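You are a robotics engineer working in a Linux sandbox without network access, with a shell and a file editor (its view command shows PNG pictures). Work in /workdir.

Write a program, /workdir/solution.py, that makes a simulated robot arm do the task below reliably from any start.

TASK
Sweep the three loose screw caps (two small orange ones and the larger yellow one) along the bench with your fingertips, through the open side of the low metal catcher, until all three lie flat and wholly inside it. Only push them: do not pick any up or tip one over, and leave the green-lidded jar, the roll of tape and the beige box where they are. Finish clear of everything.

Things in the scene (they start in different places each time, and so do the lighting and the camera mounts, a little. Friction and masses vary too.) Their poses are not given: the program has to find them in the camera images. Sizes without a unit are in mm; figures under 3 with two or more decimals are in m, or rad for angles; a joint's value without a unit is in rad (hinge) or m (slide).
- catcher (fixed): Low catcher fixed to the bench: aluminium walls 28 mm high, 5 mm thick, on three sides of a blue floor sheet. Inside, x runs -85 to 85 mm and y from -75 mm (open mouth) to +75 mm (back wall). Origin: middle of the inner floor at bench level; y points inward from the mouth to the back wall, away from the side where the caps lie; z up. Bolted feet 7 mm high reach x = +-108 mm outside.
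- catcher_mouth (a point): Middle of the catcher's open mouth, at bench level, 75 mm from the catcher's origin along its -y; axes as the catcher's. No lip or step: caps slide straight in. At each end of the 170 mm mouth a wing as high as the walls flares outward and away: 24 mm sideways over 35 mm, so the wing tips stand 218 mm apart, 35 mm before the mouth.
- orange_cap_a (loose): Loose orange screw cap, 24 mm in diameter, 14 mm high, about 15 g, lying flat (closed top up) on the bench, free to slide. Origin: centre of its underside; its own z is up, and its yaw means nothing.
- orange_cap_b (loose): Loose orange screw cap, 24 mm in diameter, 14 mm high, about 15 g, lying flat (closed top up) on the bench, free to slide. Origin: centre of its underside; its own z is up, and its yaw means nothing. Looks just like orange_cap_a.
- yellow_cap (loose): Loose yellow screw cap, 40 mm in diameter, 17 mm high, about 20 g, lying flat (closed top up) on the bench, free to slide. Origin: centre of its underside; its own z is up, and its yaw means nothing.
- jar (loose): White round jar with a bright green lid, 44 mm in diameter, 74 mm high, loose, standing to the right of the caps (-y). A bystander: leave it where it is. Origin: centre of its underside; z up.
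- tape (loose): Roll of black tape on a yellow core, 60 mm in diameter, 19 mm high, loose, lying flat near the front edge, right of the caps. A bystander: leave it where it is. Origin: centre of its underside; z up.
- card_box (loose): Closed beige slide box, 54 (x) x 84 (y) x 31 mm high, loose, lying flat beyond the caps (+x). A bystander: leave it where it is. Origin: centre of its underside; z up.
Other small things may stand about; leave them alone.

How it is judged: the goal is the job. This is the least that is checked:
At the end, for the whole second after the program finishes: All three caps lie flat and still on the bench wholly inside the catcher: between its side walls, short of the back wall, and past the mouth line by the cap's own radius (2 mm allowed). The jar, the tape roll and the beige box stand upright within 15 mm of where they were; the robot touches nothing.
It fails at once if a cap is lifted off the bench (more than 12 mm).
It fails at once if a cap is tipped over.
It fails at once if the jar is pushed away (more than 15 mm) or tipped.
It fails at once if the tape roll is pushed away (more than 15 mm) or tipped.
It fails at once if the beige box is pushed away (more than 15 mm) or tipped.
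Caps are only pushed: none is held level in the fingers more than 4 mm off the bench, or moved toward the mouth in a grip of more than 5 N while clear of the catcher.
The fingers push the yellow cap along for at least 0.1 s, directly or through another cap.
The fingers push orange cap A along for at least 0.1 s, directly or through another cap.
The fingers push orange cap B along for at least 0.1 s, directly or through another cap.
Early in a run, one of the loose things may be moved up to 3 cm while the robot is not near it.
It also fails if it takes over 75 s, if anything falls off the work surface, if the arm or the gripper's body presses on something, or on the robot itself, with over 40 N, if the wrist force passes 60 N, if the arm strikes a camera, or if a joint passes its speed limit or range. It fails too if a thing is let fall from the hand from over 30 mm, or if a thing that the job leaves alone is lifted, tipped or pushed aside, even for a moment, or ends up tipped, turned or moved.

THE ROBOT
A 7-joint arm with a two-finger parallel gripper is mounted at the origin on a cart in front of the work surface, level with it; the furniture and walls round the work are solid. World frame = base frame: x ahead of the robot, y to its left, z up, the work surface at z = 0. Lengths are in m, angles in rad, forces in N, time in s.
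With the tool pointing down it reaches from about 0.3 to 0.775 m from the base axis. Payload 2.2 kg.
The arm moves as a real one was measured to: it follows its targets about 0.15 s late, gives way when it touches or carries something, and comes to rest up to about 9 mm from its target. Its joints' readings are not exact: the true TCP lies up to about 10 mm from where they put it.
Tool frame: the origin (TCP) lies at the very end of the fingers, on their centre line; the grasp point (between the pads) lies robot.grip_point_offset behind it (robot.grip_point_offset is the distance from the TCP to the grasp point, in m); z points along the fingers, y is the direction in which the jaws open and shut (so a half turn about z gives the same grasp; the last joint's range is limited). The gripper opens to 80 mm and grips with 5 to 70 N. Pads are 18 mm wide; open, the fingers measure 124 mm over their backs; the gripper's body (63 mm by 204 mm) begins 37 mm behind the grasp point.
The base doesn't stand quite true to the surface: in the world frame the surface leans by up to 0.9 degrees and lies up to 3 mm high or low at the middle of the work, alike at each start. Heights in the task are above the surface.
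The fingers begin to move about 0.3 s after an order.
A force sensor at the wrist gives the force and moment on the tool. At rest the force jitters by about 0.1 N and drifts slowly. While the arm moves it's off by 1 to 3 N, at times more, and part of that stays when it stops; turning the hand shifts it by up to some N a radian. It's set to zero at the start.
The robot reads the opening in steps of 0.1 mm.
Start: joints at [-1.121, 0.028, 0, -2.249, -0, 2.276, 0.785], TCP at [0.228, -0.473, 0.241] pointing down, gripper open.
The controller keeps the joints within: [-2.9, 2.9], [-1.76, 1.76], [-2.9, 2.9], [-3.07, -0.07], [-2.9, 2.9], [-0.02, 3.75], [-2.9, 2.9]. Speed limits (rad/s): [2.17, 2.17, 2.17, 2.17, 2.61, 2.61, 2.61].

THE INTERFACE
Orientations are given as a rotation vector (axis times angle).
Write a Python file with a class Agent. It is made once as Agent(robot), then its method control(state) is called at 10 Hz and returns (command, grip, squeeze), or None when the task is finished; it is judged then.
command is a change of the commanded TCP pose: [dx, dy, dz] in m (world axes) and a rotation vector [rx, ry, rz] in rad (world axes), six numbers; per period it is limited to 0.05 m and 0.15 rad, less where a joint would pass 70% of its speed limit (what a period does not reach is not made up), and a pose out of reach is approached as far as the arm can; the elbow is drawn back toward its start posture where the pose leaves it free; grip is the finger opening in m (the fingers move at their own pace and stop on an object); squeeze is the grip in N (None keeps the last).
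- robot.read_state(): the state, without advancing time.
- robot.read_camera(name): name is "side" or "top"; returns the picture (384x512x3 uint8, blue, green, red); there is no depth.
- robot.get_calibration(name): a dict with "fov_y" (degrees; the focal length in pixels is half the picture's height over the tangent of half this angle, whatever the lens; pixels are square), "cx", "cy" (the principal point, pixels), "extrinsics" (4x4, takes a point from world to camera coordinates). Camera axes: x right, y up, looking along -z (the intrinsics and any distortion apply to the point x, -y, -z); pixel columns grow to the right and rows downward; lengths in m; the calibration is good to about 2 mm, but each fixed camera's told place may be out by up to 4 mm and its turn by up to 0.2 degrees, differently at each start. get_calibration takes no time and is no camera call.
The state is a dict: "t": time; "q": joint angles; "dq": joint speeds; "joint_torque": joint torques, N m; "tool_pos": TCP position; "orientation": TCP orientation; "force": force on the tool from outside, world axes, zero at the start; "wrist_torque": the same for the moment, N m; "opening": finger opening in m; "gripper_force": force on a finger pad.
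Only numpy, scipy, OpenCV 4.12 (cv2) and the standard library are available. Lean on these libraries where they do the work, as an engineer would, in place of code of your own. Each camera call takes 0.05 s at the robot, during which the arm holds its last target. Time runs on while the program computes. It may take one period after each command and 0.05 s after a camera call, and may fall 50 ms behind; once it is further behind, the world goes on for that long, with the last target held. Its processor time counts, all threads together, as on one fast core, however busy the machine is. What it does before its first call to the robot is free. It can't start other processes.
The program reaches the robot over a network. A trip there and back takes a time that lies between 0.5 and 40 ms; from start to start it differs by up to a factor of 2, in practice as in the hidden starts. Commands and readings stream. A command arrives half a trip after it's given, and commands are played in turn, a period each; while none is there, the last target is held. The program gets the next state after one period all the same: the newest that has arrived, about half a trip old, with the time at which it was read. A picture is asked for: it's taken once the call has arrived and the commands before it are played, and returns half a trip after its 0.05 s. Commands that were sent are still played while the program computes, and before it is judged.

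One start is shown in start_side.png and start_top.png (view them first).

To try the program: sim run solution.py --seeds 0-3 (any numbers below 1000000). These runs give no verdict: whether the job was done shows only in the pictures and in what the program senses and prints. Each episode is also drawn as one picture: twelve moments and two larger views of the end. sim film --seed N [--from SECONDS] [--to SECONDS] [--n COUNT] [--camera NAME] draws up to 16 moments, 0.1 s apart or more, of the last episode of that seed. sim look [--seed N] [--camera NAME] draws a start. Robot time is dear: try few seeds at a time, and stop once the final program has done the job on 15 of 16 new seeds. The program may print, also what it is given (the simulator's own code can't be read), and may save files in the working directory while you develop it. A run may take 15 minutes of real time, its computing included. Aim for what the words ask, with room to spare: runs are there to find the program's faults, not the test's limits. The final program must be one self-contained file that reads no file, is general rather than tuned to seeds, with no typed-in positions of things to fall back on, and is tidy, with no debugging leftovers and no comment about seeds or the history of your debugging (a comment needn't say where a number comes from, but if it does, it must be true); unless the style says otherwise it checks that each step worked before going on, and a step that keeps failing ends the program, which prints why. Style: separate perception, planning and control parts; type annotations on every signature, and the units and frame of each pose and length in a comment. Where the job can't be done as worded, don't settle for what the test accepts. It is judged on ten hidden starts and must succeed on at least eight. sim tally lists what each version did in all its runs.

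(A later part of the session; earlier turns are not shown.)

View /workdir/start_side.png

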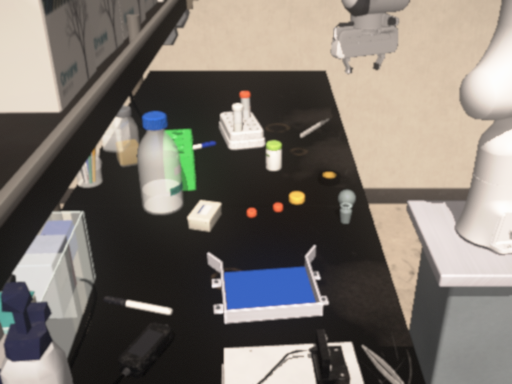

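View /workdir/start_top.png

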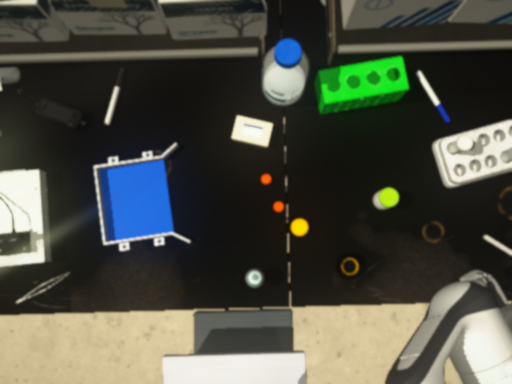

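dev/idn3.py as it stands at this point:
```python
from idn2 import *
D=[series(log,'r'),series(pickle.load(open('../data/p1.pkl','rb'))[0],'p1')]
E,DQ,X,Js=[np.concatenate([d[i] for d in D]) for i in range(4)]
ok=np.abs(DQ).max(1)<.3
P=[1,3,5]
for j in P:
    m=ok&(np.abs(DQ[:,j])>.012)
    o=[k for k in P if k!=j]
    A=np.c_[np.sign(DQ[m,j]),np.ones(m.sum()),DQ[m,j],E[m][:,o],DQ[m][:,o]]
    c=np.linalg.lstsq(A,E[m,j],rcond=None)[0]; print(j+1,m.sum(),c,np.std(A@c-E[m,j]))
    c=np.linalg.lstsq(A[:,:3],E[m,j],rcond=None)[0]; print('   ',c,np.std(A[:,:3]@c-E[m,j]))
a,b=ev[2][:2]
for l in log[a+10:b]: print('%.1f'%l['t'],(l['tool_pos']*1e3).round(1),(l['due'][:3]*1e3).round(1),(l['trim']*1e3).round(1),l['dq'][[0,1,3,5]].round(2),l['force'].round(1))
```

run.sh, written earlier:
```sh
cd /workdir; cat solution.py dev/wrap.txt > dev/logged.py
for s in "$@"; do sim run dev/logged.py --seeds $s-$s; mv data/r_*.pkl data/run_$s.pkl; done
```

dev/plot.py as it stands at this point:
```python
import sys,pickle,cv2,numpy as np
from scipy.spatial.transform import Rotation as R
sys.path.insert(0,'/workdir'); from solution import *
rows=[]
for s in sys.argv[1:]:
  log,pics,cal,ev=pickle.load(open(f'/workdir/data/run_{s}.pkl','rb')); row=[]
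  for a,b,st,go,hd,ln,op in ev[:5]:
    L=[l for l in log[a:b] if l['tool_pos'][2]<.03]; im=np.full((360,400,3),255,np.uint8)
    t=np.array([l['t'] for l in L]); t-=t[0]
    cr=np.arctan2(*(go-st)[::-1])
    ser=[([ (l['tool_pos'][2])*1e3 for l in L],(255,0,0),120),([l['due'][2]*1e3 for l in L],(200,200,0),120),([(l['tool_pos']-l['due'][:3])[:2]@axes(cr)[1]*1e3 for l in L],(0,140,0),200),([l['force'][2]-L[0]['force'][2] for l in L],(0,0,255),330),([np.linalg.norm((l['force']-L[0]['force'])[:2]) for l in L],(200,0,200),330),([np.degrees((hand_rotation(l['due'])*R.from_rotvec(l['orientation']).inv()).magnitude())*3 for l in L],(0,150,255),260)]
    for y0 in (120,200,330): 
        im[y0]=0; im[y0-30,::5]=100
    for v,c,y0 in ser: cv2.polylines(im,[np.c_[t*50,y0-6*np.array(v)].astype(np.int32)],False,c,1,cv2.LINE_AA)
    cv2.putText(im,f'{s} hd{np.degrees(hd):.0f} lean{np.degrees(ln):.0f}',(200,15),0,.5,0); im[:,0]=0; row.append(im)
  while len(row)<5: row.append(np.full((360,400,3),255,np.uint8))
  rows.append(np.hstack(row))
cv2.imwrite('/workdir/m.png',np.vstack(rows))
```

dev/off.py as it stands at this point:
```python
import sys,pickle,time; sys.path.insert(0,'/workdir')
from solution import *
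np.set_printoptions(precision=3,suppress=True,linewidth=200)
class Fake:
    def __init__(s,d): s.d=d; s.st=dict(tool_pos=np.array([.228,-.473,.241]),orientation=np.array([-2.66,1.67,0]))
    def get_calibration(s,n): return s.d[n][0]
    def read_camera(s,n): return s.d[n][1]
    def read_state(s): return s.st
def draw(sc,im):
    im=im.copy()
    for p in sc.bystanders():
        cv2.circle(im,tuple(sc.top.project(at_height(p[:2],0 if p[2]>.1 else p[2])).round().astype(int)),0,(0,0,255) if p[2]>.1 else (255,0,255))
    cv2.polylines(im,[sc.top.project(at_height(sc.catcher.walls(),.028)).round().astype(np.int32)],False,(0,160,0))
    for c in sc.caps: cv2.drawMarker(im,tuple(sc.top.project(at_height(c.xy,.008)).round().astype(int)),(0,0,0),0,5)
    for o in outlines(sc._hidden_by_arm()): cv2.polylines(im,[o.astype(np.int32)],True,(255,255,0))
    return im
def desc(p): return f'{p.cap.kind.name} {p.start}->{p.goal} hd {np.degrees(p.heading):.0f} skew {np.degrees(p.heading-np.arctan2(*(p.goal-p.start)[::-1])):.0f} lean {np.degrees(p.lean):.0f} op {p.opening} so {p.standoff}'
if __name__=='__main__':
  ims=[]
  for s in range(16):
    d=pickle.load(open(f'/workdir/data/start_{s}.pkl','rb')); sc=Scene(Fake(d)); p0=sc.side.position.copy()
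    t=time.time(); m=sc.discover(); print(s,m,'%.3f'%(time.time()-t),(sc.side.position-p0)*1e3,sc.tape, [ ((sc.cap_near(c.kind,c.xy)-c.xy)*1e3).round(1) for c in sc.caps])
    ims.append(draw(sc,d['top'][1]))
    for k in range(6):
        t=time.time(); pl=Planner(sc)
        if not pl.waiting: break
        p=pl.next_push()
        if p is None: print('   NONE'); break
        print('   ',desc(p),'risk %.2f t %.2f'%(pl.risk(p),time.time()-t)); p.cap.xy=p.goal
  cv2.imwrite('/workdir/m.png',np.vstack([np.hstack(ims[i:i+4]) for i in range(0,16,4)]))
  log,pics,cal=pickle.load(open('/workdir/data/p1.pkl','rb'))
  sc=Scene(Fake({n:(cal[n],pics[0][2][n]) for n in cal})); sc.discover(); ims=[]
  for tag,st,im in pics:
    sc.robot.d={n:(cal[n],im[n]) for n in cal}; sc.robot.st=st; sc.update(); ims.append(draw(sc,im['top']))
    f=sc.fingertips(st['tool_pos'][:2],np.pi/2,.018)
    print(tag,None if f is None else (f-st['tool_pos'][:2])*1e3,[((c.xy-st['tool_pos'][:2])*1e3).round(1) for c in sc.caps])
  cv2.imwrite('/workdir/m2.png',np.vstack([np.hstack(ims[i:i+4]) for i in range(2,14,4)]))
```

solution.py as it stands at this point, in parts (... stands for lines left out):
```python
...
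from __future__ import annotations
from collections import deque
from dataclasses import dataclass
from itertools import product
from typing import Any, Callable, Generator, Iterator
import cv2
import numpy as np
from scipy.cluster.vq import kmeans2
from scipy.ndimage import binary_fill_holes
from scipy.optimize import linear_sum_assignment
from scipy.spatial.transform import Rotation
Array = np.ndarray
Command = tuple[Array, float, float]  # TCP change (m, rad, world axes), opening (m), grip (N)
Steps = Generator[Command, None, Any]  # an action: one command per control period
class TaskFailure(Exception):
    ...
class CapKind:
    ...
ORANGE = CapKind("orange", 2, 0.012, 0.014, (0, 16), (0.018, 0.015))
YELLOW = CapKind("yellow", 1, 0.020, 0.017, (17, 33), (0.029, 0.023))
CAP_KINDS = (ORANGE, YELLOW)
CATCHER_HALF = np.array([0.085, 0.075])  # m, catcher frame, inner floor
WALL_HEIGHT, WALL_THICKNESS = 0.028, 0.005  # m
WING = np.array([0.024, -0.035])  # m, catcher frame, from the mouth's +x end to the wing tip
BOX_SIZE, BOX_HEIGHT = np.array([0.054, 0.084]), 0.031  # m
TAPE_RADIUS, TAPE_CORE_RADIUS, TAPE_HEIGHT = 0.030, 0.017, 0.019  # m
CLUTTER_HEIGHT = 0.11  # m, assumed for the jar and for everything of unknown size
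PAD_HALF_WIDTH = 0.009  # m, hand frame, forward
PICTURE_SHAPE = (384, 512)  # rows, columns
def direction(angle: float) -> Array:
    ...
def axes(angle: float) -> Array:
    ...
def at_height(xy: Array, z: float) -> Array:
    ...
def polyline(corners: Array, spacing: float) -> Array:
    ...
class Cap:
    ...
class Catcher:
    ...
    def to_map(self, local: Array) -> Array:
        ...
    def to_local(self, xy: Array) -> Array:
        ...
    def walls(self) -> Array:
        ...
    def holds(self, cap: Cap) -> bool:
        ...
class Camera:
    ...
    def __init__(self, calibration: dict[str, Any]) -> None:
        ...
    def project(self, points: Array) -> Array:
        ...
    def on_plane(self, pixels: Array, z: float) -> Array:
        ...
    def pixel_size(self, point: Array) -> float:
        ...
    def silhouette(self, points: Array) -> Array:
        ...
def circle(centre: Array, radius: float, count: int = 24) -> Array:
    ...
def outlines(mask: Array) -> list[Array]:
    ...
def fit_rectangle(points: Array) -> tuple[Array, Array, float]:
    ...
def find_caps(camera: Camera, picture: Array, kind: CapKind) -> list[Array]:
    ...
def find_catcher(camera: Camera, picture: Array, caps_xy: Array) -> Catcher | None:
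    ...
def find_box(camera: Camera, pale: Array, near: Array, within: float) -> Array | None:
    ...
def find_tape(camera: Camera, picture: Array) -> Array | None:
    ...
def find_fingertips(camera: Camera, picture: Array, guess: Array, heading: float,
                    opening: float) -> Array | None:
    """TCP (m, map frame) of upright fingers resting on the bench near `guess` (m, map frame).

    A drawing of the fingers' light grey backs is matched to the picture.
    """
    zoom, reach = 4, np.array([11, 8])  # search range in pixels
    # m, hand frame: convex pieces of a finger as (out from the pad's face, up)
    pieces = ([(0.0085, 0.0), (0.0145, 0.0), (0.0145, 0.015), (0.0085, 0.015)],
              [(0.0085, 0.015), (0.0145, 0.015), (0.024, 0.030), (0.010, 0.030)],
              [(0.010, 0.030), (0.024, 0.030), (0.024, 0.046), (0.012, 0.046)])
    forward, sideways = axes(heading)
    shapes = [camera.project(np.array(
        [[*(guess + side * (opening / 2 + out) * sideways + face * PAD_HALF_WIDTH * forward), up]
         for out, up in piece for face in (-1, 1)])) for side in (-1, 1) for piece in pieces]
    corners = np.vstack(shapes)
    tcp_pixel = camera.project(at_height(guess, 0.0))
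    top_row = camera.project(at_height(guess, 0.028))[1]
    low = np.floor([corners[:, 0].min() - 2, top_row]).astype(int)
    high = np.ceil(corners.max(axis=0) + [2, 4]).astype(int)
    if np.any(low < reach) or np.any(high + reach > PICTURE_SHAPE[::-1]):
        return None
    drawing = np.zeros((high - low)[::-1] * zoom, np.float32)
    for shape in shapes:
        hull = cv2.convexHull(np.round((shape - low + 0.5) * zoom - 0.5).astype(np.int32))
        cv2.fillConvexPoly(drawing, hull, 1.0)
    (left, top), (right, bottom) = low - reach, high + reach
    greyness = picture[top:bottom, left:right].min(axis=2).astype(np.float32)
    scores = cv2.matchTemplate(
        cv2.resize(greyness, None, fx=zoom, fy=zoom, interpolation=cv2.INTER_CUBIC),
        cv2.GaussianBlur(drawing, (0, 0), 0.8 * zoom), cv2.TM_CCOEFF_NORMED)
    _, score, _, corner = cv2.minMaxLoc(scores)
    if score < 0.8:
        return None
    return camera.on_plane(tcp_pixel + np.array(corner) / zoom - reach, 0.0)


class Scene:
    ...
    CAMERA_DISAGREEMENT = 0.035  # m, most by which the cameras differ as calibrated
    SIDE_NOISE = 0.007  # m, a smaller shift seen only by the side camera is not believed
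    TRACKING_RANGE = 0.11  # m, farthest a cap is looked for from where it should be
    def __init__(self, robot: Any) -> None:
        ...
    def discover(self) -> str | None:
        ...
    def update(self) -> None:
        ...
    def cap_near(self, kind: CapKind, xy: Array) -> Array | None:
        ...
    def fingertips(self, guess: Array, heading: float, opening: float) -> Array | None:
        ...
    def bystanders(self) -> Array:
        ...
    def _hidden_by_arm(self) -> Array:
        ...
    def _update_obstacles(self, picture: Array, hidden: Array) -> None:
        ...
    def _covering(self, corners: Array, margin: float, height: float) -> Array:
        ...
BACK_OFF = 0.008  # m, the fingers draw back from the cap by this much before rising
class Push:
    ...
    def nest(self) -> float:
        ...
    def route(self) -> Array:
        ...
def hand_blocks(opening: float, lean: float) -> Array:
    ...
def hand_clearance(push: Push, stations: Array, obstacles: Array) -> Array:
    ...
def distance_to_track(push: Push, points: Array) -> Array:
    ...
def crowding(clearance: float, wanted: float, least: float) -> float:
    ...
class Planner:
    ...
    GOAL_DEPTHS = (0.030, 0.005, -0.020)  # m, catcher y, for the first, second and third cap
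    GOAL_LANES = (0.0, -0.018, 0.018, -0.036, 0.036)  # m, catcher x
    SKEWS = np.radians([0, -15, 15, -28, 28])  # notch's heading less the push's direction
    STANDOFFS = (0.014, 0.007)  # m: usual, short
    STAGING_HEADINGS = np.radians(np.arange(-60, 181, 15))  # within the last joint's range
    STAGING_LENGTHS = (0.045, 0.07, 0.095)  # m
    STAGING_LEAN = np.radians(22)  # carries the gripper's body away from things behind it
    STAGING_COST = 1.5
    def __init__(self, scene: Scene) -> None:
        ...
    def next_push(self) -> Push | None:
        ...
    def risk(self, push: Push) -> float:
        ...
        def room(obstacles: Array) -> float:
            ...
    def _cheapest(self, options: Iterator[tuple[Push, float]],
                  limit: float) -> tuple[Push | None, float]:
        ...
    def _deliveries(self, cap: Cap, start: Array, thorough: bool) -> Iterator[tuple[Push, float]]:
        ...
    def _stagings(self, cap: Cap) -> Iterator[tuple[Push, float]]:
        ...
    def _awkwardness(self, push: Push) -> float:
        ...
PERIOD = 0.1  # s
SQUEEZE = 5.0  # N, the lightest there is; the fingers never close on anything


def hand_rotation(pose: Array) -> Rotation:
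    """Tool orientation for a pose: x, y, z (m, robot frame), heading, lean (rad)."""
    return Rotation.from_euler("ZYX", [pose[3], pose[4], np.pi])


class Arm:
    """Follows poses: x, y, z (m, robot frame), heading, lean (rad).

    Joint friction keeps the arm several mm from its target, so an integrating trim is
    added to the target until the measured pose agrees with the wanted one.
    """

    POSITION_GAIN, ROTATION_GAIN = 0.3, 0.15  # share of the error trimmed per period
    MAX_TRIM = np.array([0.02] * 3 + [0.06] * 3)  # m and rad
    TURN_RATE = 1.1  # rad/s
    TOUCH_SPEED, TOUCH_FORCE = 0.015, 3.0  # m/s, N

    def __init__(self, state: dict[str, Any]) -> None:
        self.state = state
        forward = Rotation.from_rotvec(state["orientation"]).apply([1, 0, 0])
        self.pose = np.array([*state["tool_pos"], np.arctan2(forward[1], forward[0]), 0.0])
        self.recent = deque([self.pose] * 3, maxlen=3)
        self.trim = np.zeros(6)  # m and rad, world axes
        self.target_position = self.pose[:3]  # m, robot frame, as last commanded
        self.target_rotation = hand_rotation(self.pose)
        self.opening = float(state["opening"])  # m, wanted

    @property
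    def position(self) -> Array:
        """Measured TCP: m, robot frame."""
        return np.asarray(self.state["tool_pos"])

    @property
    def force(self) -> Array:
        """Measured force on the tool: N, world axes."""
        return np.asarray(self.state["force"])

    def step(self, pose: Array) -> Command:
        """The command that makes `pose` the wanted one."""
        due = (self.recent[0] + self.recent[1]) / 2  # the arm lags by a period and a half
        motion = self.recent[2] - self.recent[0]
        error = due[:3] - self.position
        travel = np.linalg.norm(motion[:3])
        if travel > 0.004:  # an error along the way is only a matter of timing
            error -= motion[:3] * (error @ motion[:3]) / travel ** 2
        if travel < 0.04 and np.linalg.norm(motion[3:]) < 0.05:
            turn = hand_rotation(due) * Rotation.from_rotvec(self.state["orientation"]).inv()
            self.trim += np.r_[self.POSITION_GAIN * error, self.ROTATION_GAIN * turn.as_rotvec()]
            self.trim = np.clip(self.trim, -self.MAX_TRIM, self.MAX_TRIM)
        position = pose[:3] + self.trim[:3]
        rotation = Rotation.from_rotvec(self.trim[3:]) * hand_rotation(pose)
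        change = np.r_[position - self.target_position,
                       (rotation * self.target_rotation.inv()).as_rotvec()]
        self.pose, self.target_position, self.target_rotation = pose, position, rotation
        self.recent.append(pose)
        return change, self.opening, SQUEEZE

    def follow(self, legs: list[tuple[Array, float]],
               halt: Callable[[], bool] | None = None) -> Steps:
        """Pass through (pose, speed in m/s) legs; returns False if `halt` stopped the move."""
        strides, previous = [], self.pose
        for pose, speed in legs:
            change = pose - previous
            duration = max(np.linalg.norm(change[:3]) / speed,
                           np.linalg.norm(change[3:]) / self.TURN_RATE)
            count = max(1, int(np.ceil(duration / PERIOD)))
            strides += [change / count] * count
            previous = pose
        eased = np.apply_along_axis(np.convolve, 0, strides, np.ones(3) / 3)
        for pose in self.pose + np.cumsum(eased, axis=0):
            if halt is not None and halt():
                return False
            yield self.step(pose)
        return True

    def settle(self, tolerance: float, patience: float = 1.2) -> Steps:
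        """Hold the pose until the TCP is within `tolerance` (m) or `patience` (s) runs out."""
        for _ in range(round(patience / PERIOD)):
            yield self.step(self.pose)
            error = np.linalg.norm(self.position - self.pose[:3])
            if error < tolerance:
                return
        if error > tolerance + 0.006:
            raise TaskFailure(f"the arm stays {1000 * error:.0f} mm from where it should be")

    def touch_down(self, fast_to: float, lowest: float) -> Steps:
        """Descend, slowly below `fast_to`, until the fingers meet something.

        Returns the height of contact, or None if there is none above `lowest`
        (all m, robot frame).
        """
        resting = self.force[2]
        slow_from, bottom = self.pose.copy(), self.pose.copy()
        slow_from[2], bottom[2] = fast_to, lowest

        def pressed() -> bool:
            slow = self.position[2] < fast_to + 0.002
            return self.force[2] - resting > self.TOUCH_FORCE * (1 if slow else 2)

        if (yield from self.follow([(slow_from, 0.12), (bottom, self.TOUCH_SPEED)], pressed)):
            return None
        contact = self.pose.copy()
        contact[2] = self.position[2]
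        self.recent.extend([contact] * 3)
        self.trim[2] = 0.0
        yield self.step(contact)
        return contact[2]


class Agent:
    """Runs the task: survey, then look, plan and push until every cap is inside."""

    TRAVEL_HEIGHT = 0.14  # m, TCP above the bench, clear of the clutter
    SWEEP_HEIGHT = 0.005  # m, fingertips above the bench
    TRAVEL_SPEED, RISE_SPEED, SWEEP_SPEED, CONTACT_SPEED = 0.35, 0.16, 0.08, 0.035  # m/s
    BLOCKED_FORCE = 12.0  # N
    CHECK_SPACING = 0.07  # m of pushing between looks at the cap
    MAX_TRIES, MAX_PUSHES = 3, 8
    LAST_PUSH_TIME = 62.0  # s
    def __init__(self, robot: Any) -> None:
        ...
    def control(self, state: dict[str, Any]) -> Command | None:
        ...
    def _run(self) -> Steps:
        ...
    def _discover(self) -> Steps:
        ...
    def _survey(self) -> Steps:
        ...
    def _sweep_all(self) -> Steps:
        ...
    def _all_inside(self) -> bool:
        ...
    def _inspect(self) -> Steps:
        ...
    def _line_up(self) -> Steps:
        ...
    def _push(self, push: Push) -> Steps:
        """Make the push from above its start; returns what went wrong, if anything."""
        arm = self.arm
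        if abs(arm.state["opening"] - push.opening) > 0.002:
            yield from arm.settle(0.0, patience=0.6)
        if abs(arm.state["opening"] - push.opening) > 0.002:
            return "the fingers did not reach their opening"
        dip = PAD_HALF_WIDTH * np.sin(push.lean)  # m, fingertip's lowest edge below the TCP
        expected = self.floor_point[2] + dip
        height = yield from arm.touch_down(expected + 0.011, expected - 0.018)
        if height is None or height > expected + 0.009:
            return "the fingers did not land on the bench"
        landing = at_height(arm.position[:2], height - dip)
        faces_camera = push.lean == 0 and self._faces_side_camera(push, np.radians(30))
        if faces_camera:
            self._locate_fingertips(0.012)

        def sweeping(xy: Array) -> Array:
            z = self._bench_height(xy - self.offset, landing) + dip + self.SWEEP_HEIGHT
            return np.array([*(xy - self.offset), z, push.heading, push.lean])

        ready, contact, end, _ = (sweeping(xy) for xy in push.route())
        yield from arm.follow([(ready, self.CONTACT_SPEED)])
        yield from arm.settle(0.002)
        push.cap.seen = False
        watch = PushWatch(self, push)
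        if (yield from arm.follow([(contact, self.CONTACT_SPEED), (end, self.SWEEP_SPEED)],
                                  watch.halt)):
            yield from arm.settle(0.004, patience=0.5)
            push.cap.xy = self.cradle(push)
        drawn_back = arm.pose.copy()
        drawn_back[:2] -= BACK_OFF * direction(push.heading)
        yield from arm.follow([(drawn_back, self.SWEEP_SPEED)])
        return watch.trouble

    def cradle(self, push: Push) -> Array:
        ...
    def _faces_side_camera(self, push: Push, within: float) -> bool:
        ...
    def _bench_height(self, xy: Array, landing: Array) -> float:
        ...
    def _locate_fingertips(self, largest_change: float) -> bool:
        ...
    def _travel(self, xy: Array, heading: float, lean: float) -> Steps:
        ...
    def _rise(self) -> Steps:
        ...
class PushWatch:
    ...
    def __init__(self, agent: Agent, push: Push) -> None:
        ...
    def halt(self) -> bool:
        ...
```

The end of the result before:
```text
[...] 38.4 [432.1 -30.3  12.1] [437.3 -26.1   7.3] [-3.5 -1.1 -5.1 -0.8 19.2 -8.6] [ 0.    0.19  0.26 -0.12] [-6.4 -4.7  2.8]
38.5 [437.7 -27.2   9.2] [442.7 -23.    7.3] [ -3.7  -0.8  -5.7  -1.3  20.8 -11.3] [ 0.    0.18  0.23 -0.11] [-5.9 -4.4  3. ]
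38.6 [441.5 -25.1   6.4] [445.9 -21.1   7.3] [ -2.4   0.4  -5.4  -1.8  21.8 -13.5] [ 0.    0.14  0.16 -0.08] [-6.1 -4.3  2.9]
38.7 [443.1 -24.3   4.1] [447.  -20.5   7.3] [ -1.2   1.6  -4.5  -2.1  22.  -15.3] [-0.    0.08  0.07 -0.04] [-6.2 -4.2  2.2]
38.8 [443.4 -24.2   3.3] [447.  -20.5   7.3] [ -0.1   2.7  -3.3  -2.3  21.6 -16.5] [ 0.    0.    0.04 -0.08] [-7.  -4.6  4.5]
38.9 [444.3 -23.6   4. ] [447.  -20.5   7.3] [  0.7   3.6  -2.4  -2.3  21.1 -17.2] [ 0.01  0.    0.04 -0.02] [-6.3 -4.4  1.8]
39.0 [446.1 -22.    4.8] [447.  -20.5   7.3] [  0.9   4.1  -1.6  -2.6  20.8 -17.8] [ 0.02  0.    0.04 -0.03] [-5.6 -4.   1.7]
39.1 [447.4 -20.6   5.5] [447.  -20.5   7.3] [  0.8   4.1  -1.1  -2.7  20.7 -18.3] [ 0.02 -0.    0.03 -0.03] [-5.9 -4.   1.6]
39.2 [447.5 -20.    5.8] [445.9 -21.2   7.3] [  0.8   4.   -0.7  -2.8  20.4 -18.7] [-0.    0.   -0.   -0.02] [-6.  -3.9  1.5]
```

```bash
cd /workdir/dev; cat >> idn3.py <<'E'
print('----')
# samples with all three planar joints moving
m=ok&(np.abs(DQ[:,P]).min(1)>.008); print(m.sum(),np.unique(np.sign(DQ[m][:,P]),axis=0,return_counts=True))
C=np.array([[1,-.6974,-.2228],[-.7399,1,.2747],[-1,1.025,1]]); M=np.linalg.solve(C,np.diag([.0062,.003,.018])); print(M)
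for i in (100,300,len(Js)-200): print((Js[i][[0,2,4]][:,P]@M*1e3).round(1))
for back in (0,.11,.22):
  for kx,kr in ((750,15),(400,15),(1000,15),(750,30)):
    out=[]
    for j in P:
        m=ok&(np.abs(DQ[:,j])>.012); J=Js[m].copy()
        J[:,:3]+=np.cross(J[:,3:],np.array([0,0,back])[None,:,None],axis=1)
        K=np.einsum('nij,i,nik->njk',J,np.array([kx]*3+[kr]*3),J)+np.diag([40,30,50,25,35,25,10])
        t=np.einsum('nk,nk->n',K[:,j],E[m]); A=np.c_[np.sign(DQ[m,j]),np.ones(m.sum()),DQ[m][:,P]]
        c=np.linalg.lstsq(A,t,rcond=None)[0]; out.append((c[:2].round(2),(np.std(A@c-t)/c[0]).round(2)))
    print(back,kx,kr,out)
E
python3 idn3.py | sed -n '/----/,$p'
```

```text
----
130 (array([[-1., -1., -1.],
       [-1., -1.,  1.],
       [-1.,  1., -1.],
       [-1.,  1.,  1.],
       [ 1., -1.,  1.],
       [ 1.,  1., -1.],
       [ 1.,  1.,  1.]]), array([11, 37,  1,  1,  3, 35, 42]))
[[ 0.0131  0.0041  0.0017]
 [ 0.0085  0.0069 -0.0058]
 [ 0.0044 -0.0029  0.0256]]
[[  1.5   1.9   1.8]
 [ -3.8  -0.4  -0.1]
 [  0.2   0.2 -18.1]]
[[  2.3   2.    2. ]
 [ -3.   -0.   -0.3]
 [  0.3   0.2 -18. ]]
[[ 1.7  0.9  1.6]
 [-2.7  0.6 -1.2]
 [-0.5 -0.1 -9.5]]
0 750 15 [(array([ 1.22, -1.04]), np.float64(0.49)), (array([0.95, 0.28]), np.float64(0.63)), (array([1.24, 0.21]), np.float64(0.2))]
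0 400 15 [(array([ 0.87, -0.7 ]), np.float64(0.44)), (array([0.64, 0.11]), np.float64(0.56)), (array([1.08, 0.17]), np.float64(0.16))]
0 1000 15 [(array([ 1.48, -1.29]), np.float64(0.52)), (array([1.17, 0.4 ]), np.float64(0.66)), (array([1.35, 0.24]), np.float64(0.23))]
0 750 30 [(array([ 1.19, -1.16]), np.float64(0.59)), (array([0.93, 0.36]), np.float64(0.8)), (array([1.51, 0.27]), np.float64(0.17))]
0.11 750 15 [(array([ 1.51, -0.91]), np.float64(0.31)), (array([0.77, 0.12]), np.float64(0.29)), (array([0.87, 0.18]), np.float64(0.15))]
0.11 400 15 [(array([ 1.02, -0.63]), np.float64(0.29)), (array([0.54, 0.02]), np.float64(0.28)), (array([0.89, 0.15]), np.float64(0.13))]
0.11 1000 15 [(array([ 1.86, -1.12]), np.float64(0.32)), (array([0.93, 0.19]), np.float64(0.3)), (array([0.87, 0.19]), np.float64(0.18))]
0.11 750 30 [(array([ 1.48, -1.03]), np.float64(0.35)), (array([0.75, 0.2 ]), np.float64(0.41)), (array([1.14, 0.23]), np.float64(0.13))]
0.22 750 15 [(array([ 1.77, -0.92]), np.float64(0.25)), (array([0.57, 0.05]), np.float64(0.5)), (array([0.83, 0.21]), np.float64(0.18))]
0.22 400 15 [(array([ 1.16, -0.63]), np.float64(0.24)), (array([ 0.43, -0.01]), np.float64(0.31)), (array([0.86, 0.17]), np.float64(0.13))]
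0.22 1000 15 [(array([ 2.2 , -1.13]), np.float64(0.25)), (array([0.66, 0.1 ]), np.float64(0.6)), (array([0.81, 0.24]), np.float64(0.23))]
0.22 750 30 [(array([ 1.74, -1.03]), np.float64(0.27)), (array([0.55, 0.13]), np.float64(0.36)), (array([1.1 , 0.27]), np.float64(0.16))]
```

```bash
cd /workdir; python3 - <<'E'
s=open('solution.py').read()
s=s.replace('''class Arm:
    """Follows poses: x, y, z (m, robot frame), heading, lean (rad).

    Joint friction keeps the arm several mm from its target, so an integrating trim is
    added to the target until the measured pose agrees with the wanted one.
    """
''','''class FrictionModel:
    """Predicts how far the target must lead the TCP to overcome friction.

    It covers the shoulder, elbow and wrist, which move the TCP in the arm's upright
    plane; uncorrected, the fingertips bob by several mm whenever one of them reverses.
    """

    SHOULDER = np.array([0.0, 0.333])  # m, (outward, up) from the base
    LINKS = np.array([[0.0825, 0.316], [-0.0825, 0.384]])  # m, upper arm and forearm, upright
    SENSES = np.array([1.0, -1.0, -1.0])  # +1 if the joint's positive turn pitches outward
    # Lead for each joint (columns) turning positively; rows: outward (m), up (m), pitch (rad).
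    LEADS = np.array([[0.0018, 0.0018, 0.0016], [-0.003, 0.0, -0.0003], [0.0, 0.0, -0.016]])
    REVERSAL = 0.001  # rad of wanted joint travel that loads the friction fully

    def __init__(self) -> None:
        self.load = np.zeros(3)  # -1 to 1 for each joint

    def lead(self, q: Array, tcp: Array, stride: Array) -> Array:
        """Lead (m and rad, world axes) at joint angles `q` (rad) for the next `stride`.

        `tcp` and `stride` are in m, robot frame.
        """
        outward, across = axes(np.arctan2(tcp[1], tcp[0]))
        elbow = self.SHOULDER + self.LINKS[0] @ axes(-q[1])
        wrist = elbow + self.LINKS[1] @ axes(q[3] - q[1])
        levers = [outward @ tcp[:2], tcp[2]] - np.array([self.SHOULDER, elbow, wrist])
        jacobian = np.array([levers[:, 1], -levers[:, 0], np.ones(3)]) * self.SENSES
        turns = np.linalg.solve(jacobian, [outward @ stride[:2], stride[2], 0.0])
        self.load = np.clip(self.load + turns / self.REVERSAL, -1, 1)
        out, up, pitch = self.LEADS @ self.load
        return np.r_[out * outward, up, pitch * across, 0.0]


class Arm:
    """Follows poses: x, y, z (m, robot frame), heading, lean (rad).

    The compliant arm stops several mm from its target, so the target is the wanted pose
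    plus the predicted friction lead plus a trim that integrates the remaining error.
    """
''')
s=s.replace('''        self.trim = np.zeros(6)  # m and rad, world axes
''','''        self.friction = FrictionModel()
        self.trim = np.zeros(6)  # m and rad, world axes
''')
s=s.replace("if travel > 0.004:  # an error","if travel > 0.0025:  # an error")
s=s.replace('''        position = pose[:3] + self.trim[:3]
        rotation = Rotation.from_rotvec(self.trim[3:]) * hand_rotation(pose)
''','''        lead = self.trim + self.friction.lead(self.state["q"], pose[:3], (pose - self.pose)[:3])
        position = pose[:3] + lead[:3]
        rotation = Rotation.from_rotvec(lead[3:]) * hand_rotation(pose)
''')
s=s.replace("        self.trim[2] = 0.0\n","")
s=s.replace("POSITION_GAIN, ROTATION_GAIN = 0.3, 0.15","POSITION_GAIN, ROTATION_GAIN = 0.3, 0.1")
s=s.replace('''        if (yield from arm.follow([(contact, self.CONTACT_SPEED), (end, self.SWEEP_SPEED)],
                                  watch.halt)):''','''        speed = np.clip(np.linalg.norm(push.goal - push.start) / self.SHORTEST_SWEEP,
                        self.CONTACT_SPEED, self.SWEEP_SPEED)
        if (yield from arm.follow([(contact, self.CONTACT_SPEED), (end, speed)], watch.halt)):''')
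s=s.replace("    BLOCKED_FORCE = 12.0","    SHORTEST_SWEEP = 1.5  # s, so that short pushes are slow\n    BLOCKED_FORCE = 12.0")
s=s.replace("SWEEP_HEIGHT = 0.005 ","SWEEP_HEIGHT = 0.0045 ")
open('solution.py','w').write(s)
E
cat > dev/tips.py <<'E'
import sys,pickle; sys.path.insert(0,'/workdir')
import solution as S; from solution import *
mm=cv2.minMaxLoc; out=[]
def spy(a):
    r=mm(a); spy.s=r[1]; return r
for s in sys.argv[1:]:
  log,pics,cal,ev=pickle.load(open(f'/workdir/data/run_{s}.pkl','rb')); cam=Camera(cal['side'])
  for n,st,im in pics:
    if n=='side' and st['tool_pos'][2]<.02 and np.abs(st['dq']).max()<.06 :
        f=Rotation.from_rotvec(st['orientation']).apply([1,0,0]); hd=np.arctan2(f[1],f[0])
        cv2.minMaxLoc=spy; r=find_fingertips(cam,im,st['tool_pos'][:2],hd,st['opening']); cv2.minMaxLoc=mm
        uv=cam.project(st['tool_pos']); a=cv2.resize(cv2.getRectSubPix(im,(80,60),(uv[0],uv[1]-5)),None,fx=4,fy=4,interpolation=cv2.INTER_CUBIC)
        cv2.putText(a,'%s %.0fs %.2f %s'%(s,st['t'],spy.s,None if r is None else ((r-st['tool_pos'][:2])*1e3).round(1)),(3,15),0,.5,(0,255,255)); out.append(a)
while len(out)%6: out.append(out[0]*0)
cv2.imwrite('/workdir/m2.png',np.vstack([np.hstack(out[i:i+6]) for i in range(0,len(out),6)]))
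E
cp data/run_0.pkl data/run_00.pkl; bash dev/run.sh 5 13; python3 dev/plot.py 5 13; python3 dev/tips.py 0 5 13
```

View /workdir/m.png

View /workdir/m2.png

```text
seed 5: ran (55.37 s, 0.62 s of it while the program computed)
  peaks (forces smoothed over 0.04 s; joint_speed as a share of its limit): {'wrist_N': 10.55, 'joint_speed': 0.58}
  printed:
      6.3   tips True [-5.1  5.9] z -1.5
      7.5 moved [array([0., 0.]), array([ 18.9, -14.1]), array([ 0. , -0.1])] [0. 0.] [-0.  -2.3]
      8.8 orange [475.  -10.2] [499.2 282.7] hd 85 skew 0 lean 0 op 0.018 so 0.014 risk 0.00 room 31
     11.3   tips True [-2.9  2.2] z 0.8
     18.3    cap vs cradle (ahead,aside) [7.7 3.1] True
     20.1 orange [561.7 -28.1] [496.5 257.8] hd 103 skew 0 lean 0 op 0.018 so 0.014 risk 0.43 room 20
     22.5   tips True [-2.9  3.4] z 1.8
     29.9    cap vs cradle (ahead,aside) [0. 0.] False
     32.7 yellow [ 420. -108.] [ 465. -108.] hd 0 skew 0 lean 22 op 0.029 so 0.014 risk 0.00 room 25
     39.8    cap vs cradle (ahead,aside) [-0.   5.1] True
     42.0 yellow [ 468.9 -103.1] [458.  236.9] hd 92 skew 0 lean 0 op 0.029 so 0.014 risk 0.00 room 28
     44.5   tips True [-1.9 -1.9] z 1.4
    Done: all three caps are seen inside the catcher.
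     53.8 final local [array([-2.4, 31.6]), array([-2.7,  4. ]), array([-39.9, -15.9])]
seed 5 drawn, picture: /workdir/pics/film_19_5.png
1 run
seed 13: ran (56.45 s, 0.66 s of it while the program computed)
  peaks (forces smoothed over 0.04 s; joint_speed as a share of its limit): {'wrist_N': 10.0, 'joint_speed': 0.58}
  printed:
      7.3   tips True [-2.7  6.2] z -1.3
      8.5 moved [array([0., 0.]), array([-0.1, -0. ]), array([ 14.6, -20.4])] [ 0. -0.] [-2.2  0.1]
     10.4 yellow [509.8 -32.4] [504.3 286.3] hd 91 skew 0 lean 0 op 0.029 so 0.014 risk 0.00 room 49
     12.8   tips True [-0.4 -2.2] z 1.5
     20.2    cap vs cradle (ahead,aside) [9.8 3.8] True
     21.9 orange [539.  -99.6] [519.3 259.4] hd 93 skew 0 lean 0 op 0.018 so 0.014 risk 0.03 room 21
     24.2   tips True [0.8 1.6] z 2.2
     32.3    cap vs cradle (ahead,aside) [0. 0.] False
     34.5 orange [422.8 -18.2] [466.2  -6.5] hd 15 skew 0 lean 22 op 0.018 so 0.014 risk 0.00 room 36
     41.9    cap vs cradle (ahead,aside) [-0.8  8.4] True
     43.9 orange [467.   2.] [480.7 238.8] hd 87 skew 0 lean 0 op 0.018 so 0.014 risk 0.00 room 21
     46.6   tips True [-0.9  1.7] z 0.4
    Done: all three caps are seen inside the catcher.
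     54.9 final local [array([-18.9, -16. ]), array([14.1,  6.8]), array([-3.5, 36.9])]
seed 13 drawn, picture: /workdir/pics/film_20_13.png
1 run
```

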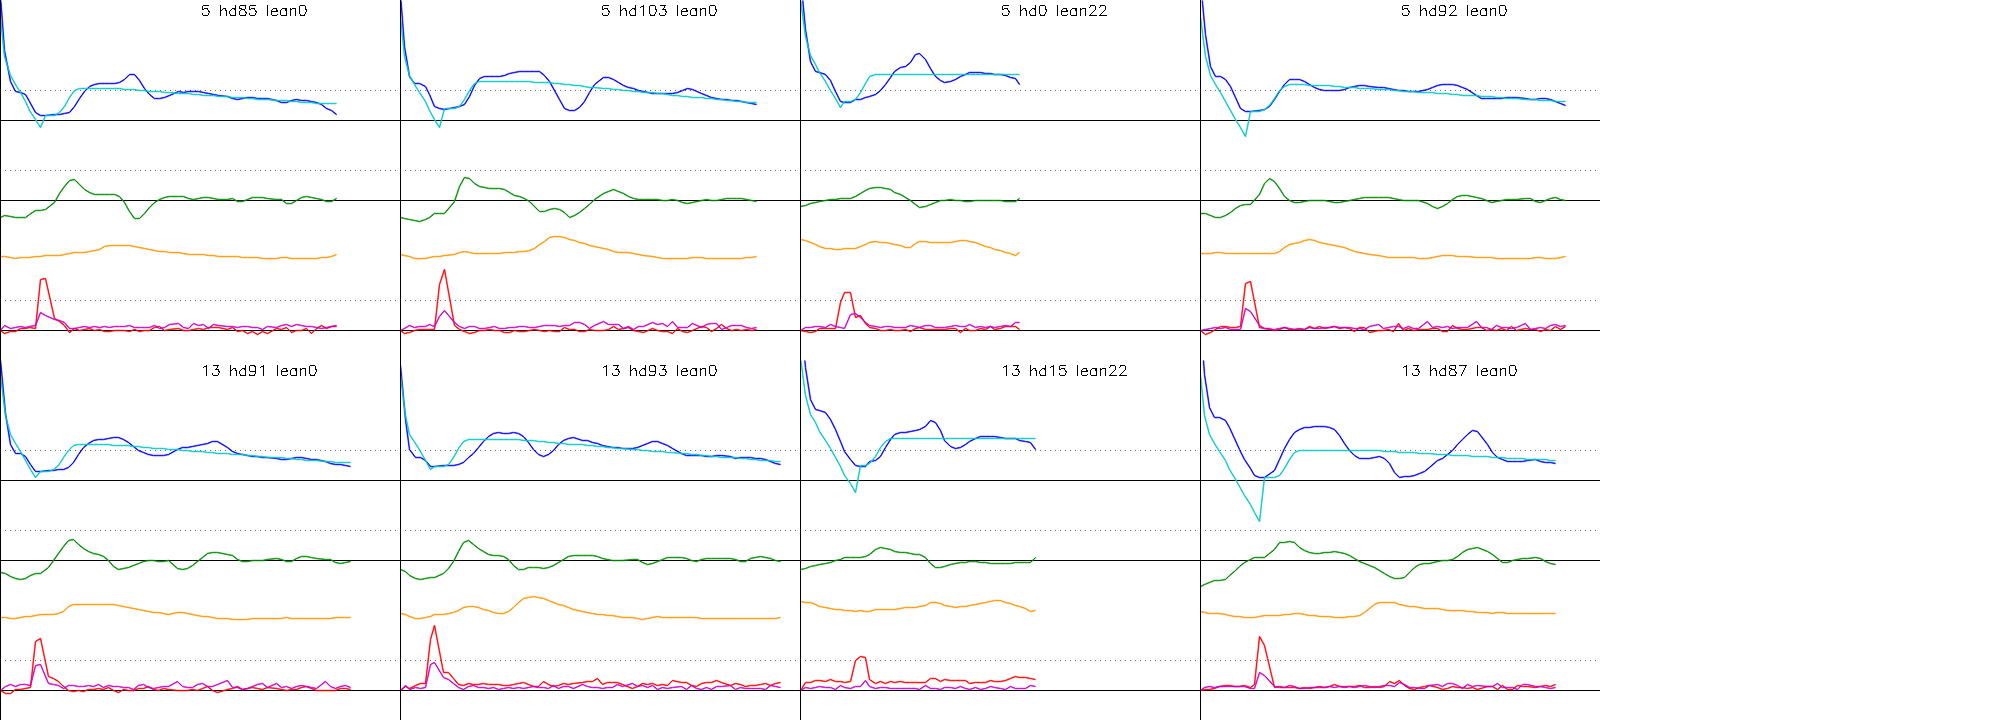

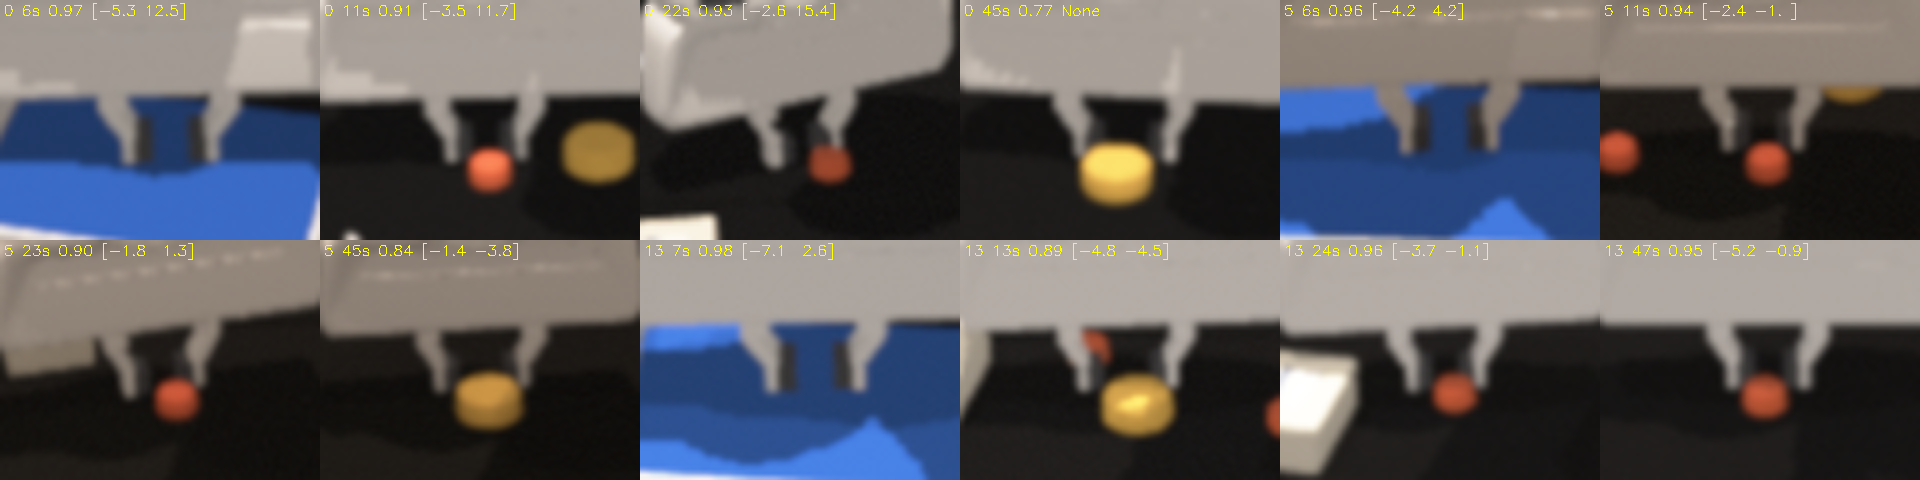

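```bash
cd /workdir; python3 - <<'E'
s=open('solution.py').read()
s=s.replace('''    greyness = picture[top:bottom, left:right].min(axis=2).astype(np.float32)
''','''    patch = picture[top:bottom, left:right].astype(np.float32)
    warmth = np.maximum(patch[..., 2] - patch[..., 0], 0)  # high on a cap in front of the fingers
    greyness = np.maximum(patch.min(axis=2) - 0.6 * warmth, 15)
''')
open('solution.py','w').write(s)
E
cat > dev/nest.py <<'E'
import sys,pickle; sys.path.insert(0,'/workdir')
from solution import *
np.set_printoptions(precision=1,suppress=True)
for s in sys.argv[1:]:
  log,pics,cal,ev=pickle.load(open(f'/workdir/data/run_{s}.pkl','rb')); top=Camera(cal['top']); side=Camera(cal['side'])
  class F:
    def get_calibration(s,n): return cal[n]
    def read_camera(s,n): return pics[n=='side'][2]
    def read_state(s): return pics[0][1]
  sc=Scene(F()); sc.discover(); side=sc.side
  for n,st,im in pics:
    if n=='side' and st['tool_pos'][2]<.02 and np.abs(st['dq']).max()<.06:
        f=Rotation.from_rotvec(st['orientation']).apply([1,0,0]); r=find_fingertips(side,im,st['tool_pos'][:2],np.arctan2(f[1],f[0]),st['opening'])
        print(s,'tips at',st['tool_pos']*1e3,None if r is None else (r-st['tool_pos'][:2])*1e3)
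  for a,b,st,go,hd,ln,op in ev:
    kind=YELLOW if op>.02 else ORANGE
    L=[l for l in log[a:b] if l['tool_pos'][2]<.015]; l=max(L,key=lambda l:l['tool_pos'][:2]@direction(hd)); p=l['tool_pos'][:2]
    c=p+Push(Cap(kind,st),st,go,hd,ln,op,0).nest*direction(hd)
    nx=[x for x in pics if x[1]['t']>log[b-1]['t']]
    def near(cam,im): 
        f=find_caps(cam,im,kind); return (min(f,key=lambda x:np.linalg.norm(x-c))-c)*1e3 if f else None
    print('   ',kind.name,'hd %.0f'%np.degrees(hd),'at',c*1e3,'side',near(side,[x for x in nx if x[0]=='side'][0][2]),'top',near(top,[x for x in nx if x[0]=='top'][-1][2]) if ln==0 else '')
E
python3 dev/nest.py 0 5 13
```

```text
0 tips at [482.5 194.6  -1.3] [-1.   2.5]
0 tips at [499.9 -39.9   1. ] [0.6 3.4]
0 tips at [ 571.6 -194.     3.3] [1.7 4.1]
0 tips at [464.4 -38.3   0.7] [1.2 2.2]
    orange hd 90 at [496.9 252.7] side [-2.1  4.8] top [-1.5  3.9]
    orange hd 117 at [471.4 228.6] side [-1.3  4.4] top [-1.3  3.2]
    yellow hd 30 at [472.6  -5.6] side [-0.7  8.8] top 
    yellow hd 81 at [501.4 195.4] side [-1.6  5.8] top [-1.   3.7]
5 tips at [491.3 223.   -1.3] [-5.1  7.4]
5 tips at [479.2 -46.8   0.8] [-2.9  2.6]
5 tips at [573.7 -60.4   2. ] [-3.1  3.8]
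5 tips at [ 473.7 -143.7    1.5] [-2.4  2.8]
    orange hd 85 at [502.5 282.1] side [-5.9  7.9] top [-5.5  2.5]
    orange hd 103 at [499.4 254.7] side [-4.2 22.5] top [-5.6  2.4]
    yellow hd 0 at [ 472.8 -111.7] side [-4.   8.5] top 
    yellow hd 92 at [459.7 239.4] side [-5.2  7.6] top [-5.1  2. ]
13 tips at [497.5 226.8  -0.9] [-2.7  5.5]
13 tips at [515.3 -75.4   1.5] [0.  3.6]
13 tips at [ 543.8 -128.4    2.3] [0.6 2.5]
13 tips at [464.  -30.5   0.6] [-0.4  3.4]
    yellow hd 91 at [505.  289.7] side [-4.   4.2] top [-3.4  3.9]
    orange hd 93 at [518.7 257.3] side [ -95.9 -274.9] top [-3.   4.4]
    orange hd 15 at [470.2  -7.3] side [-3.1  9.3] top 
    orange hd 87 at [482.3 238.9] side [-2.7  7.3] top [-2.  4.]
```

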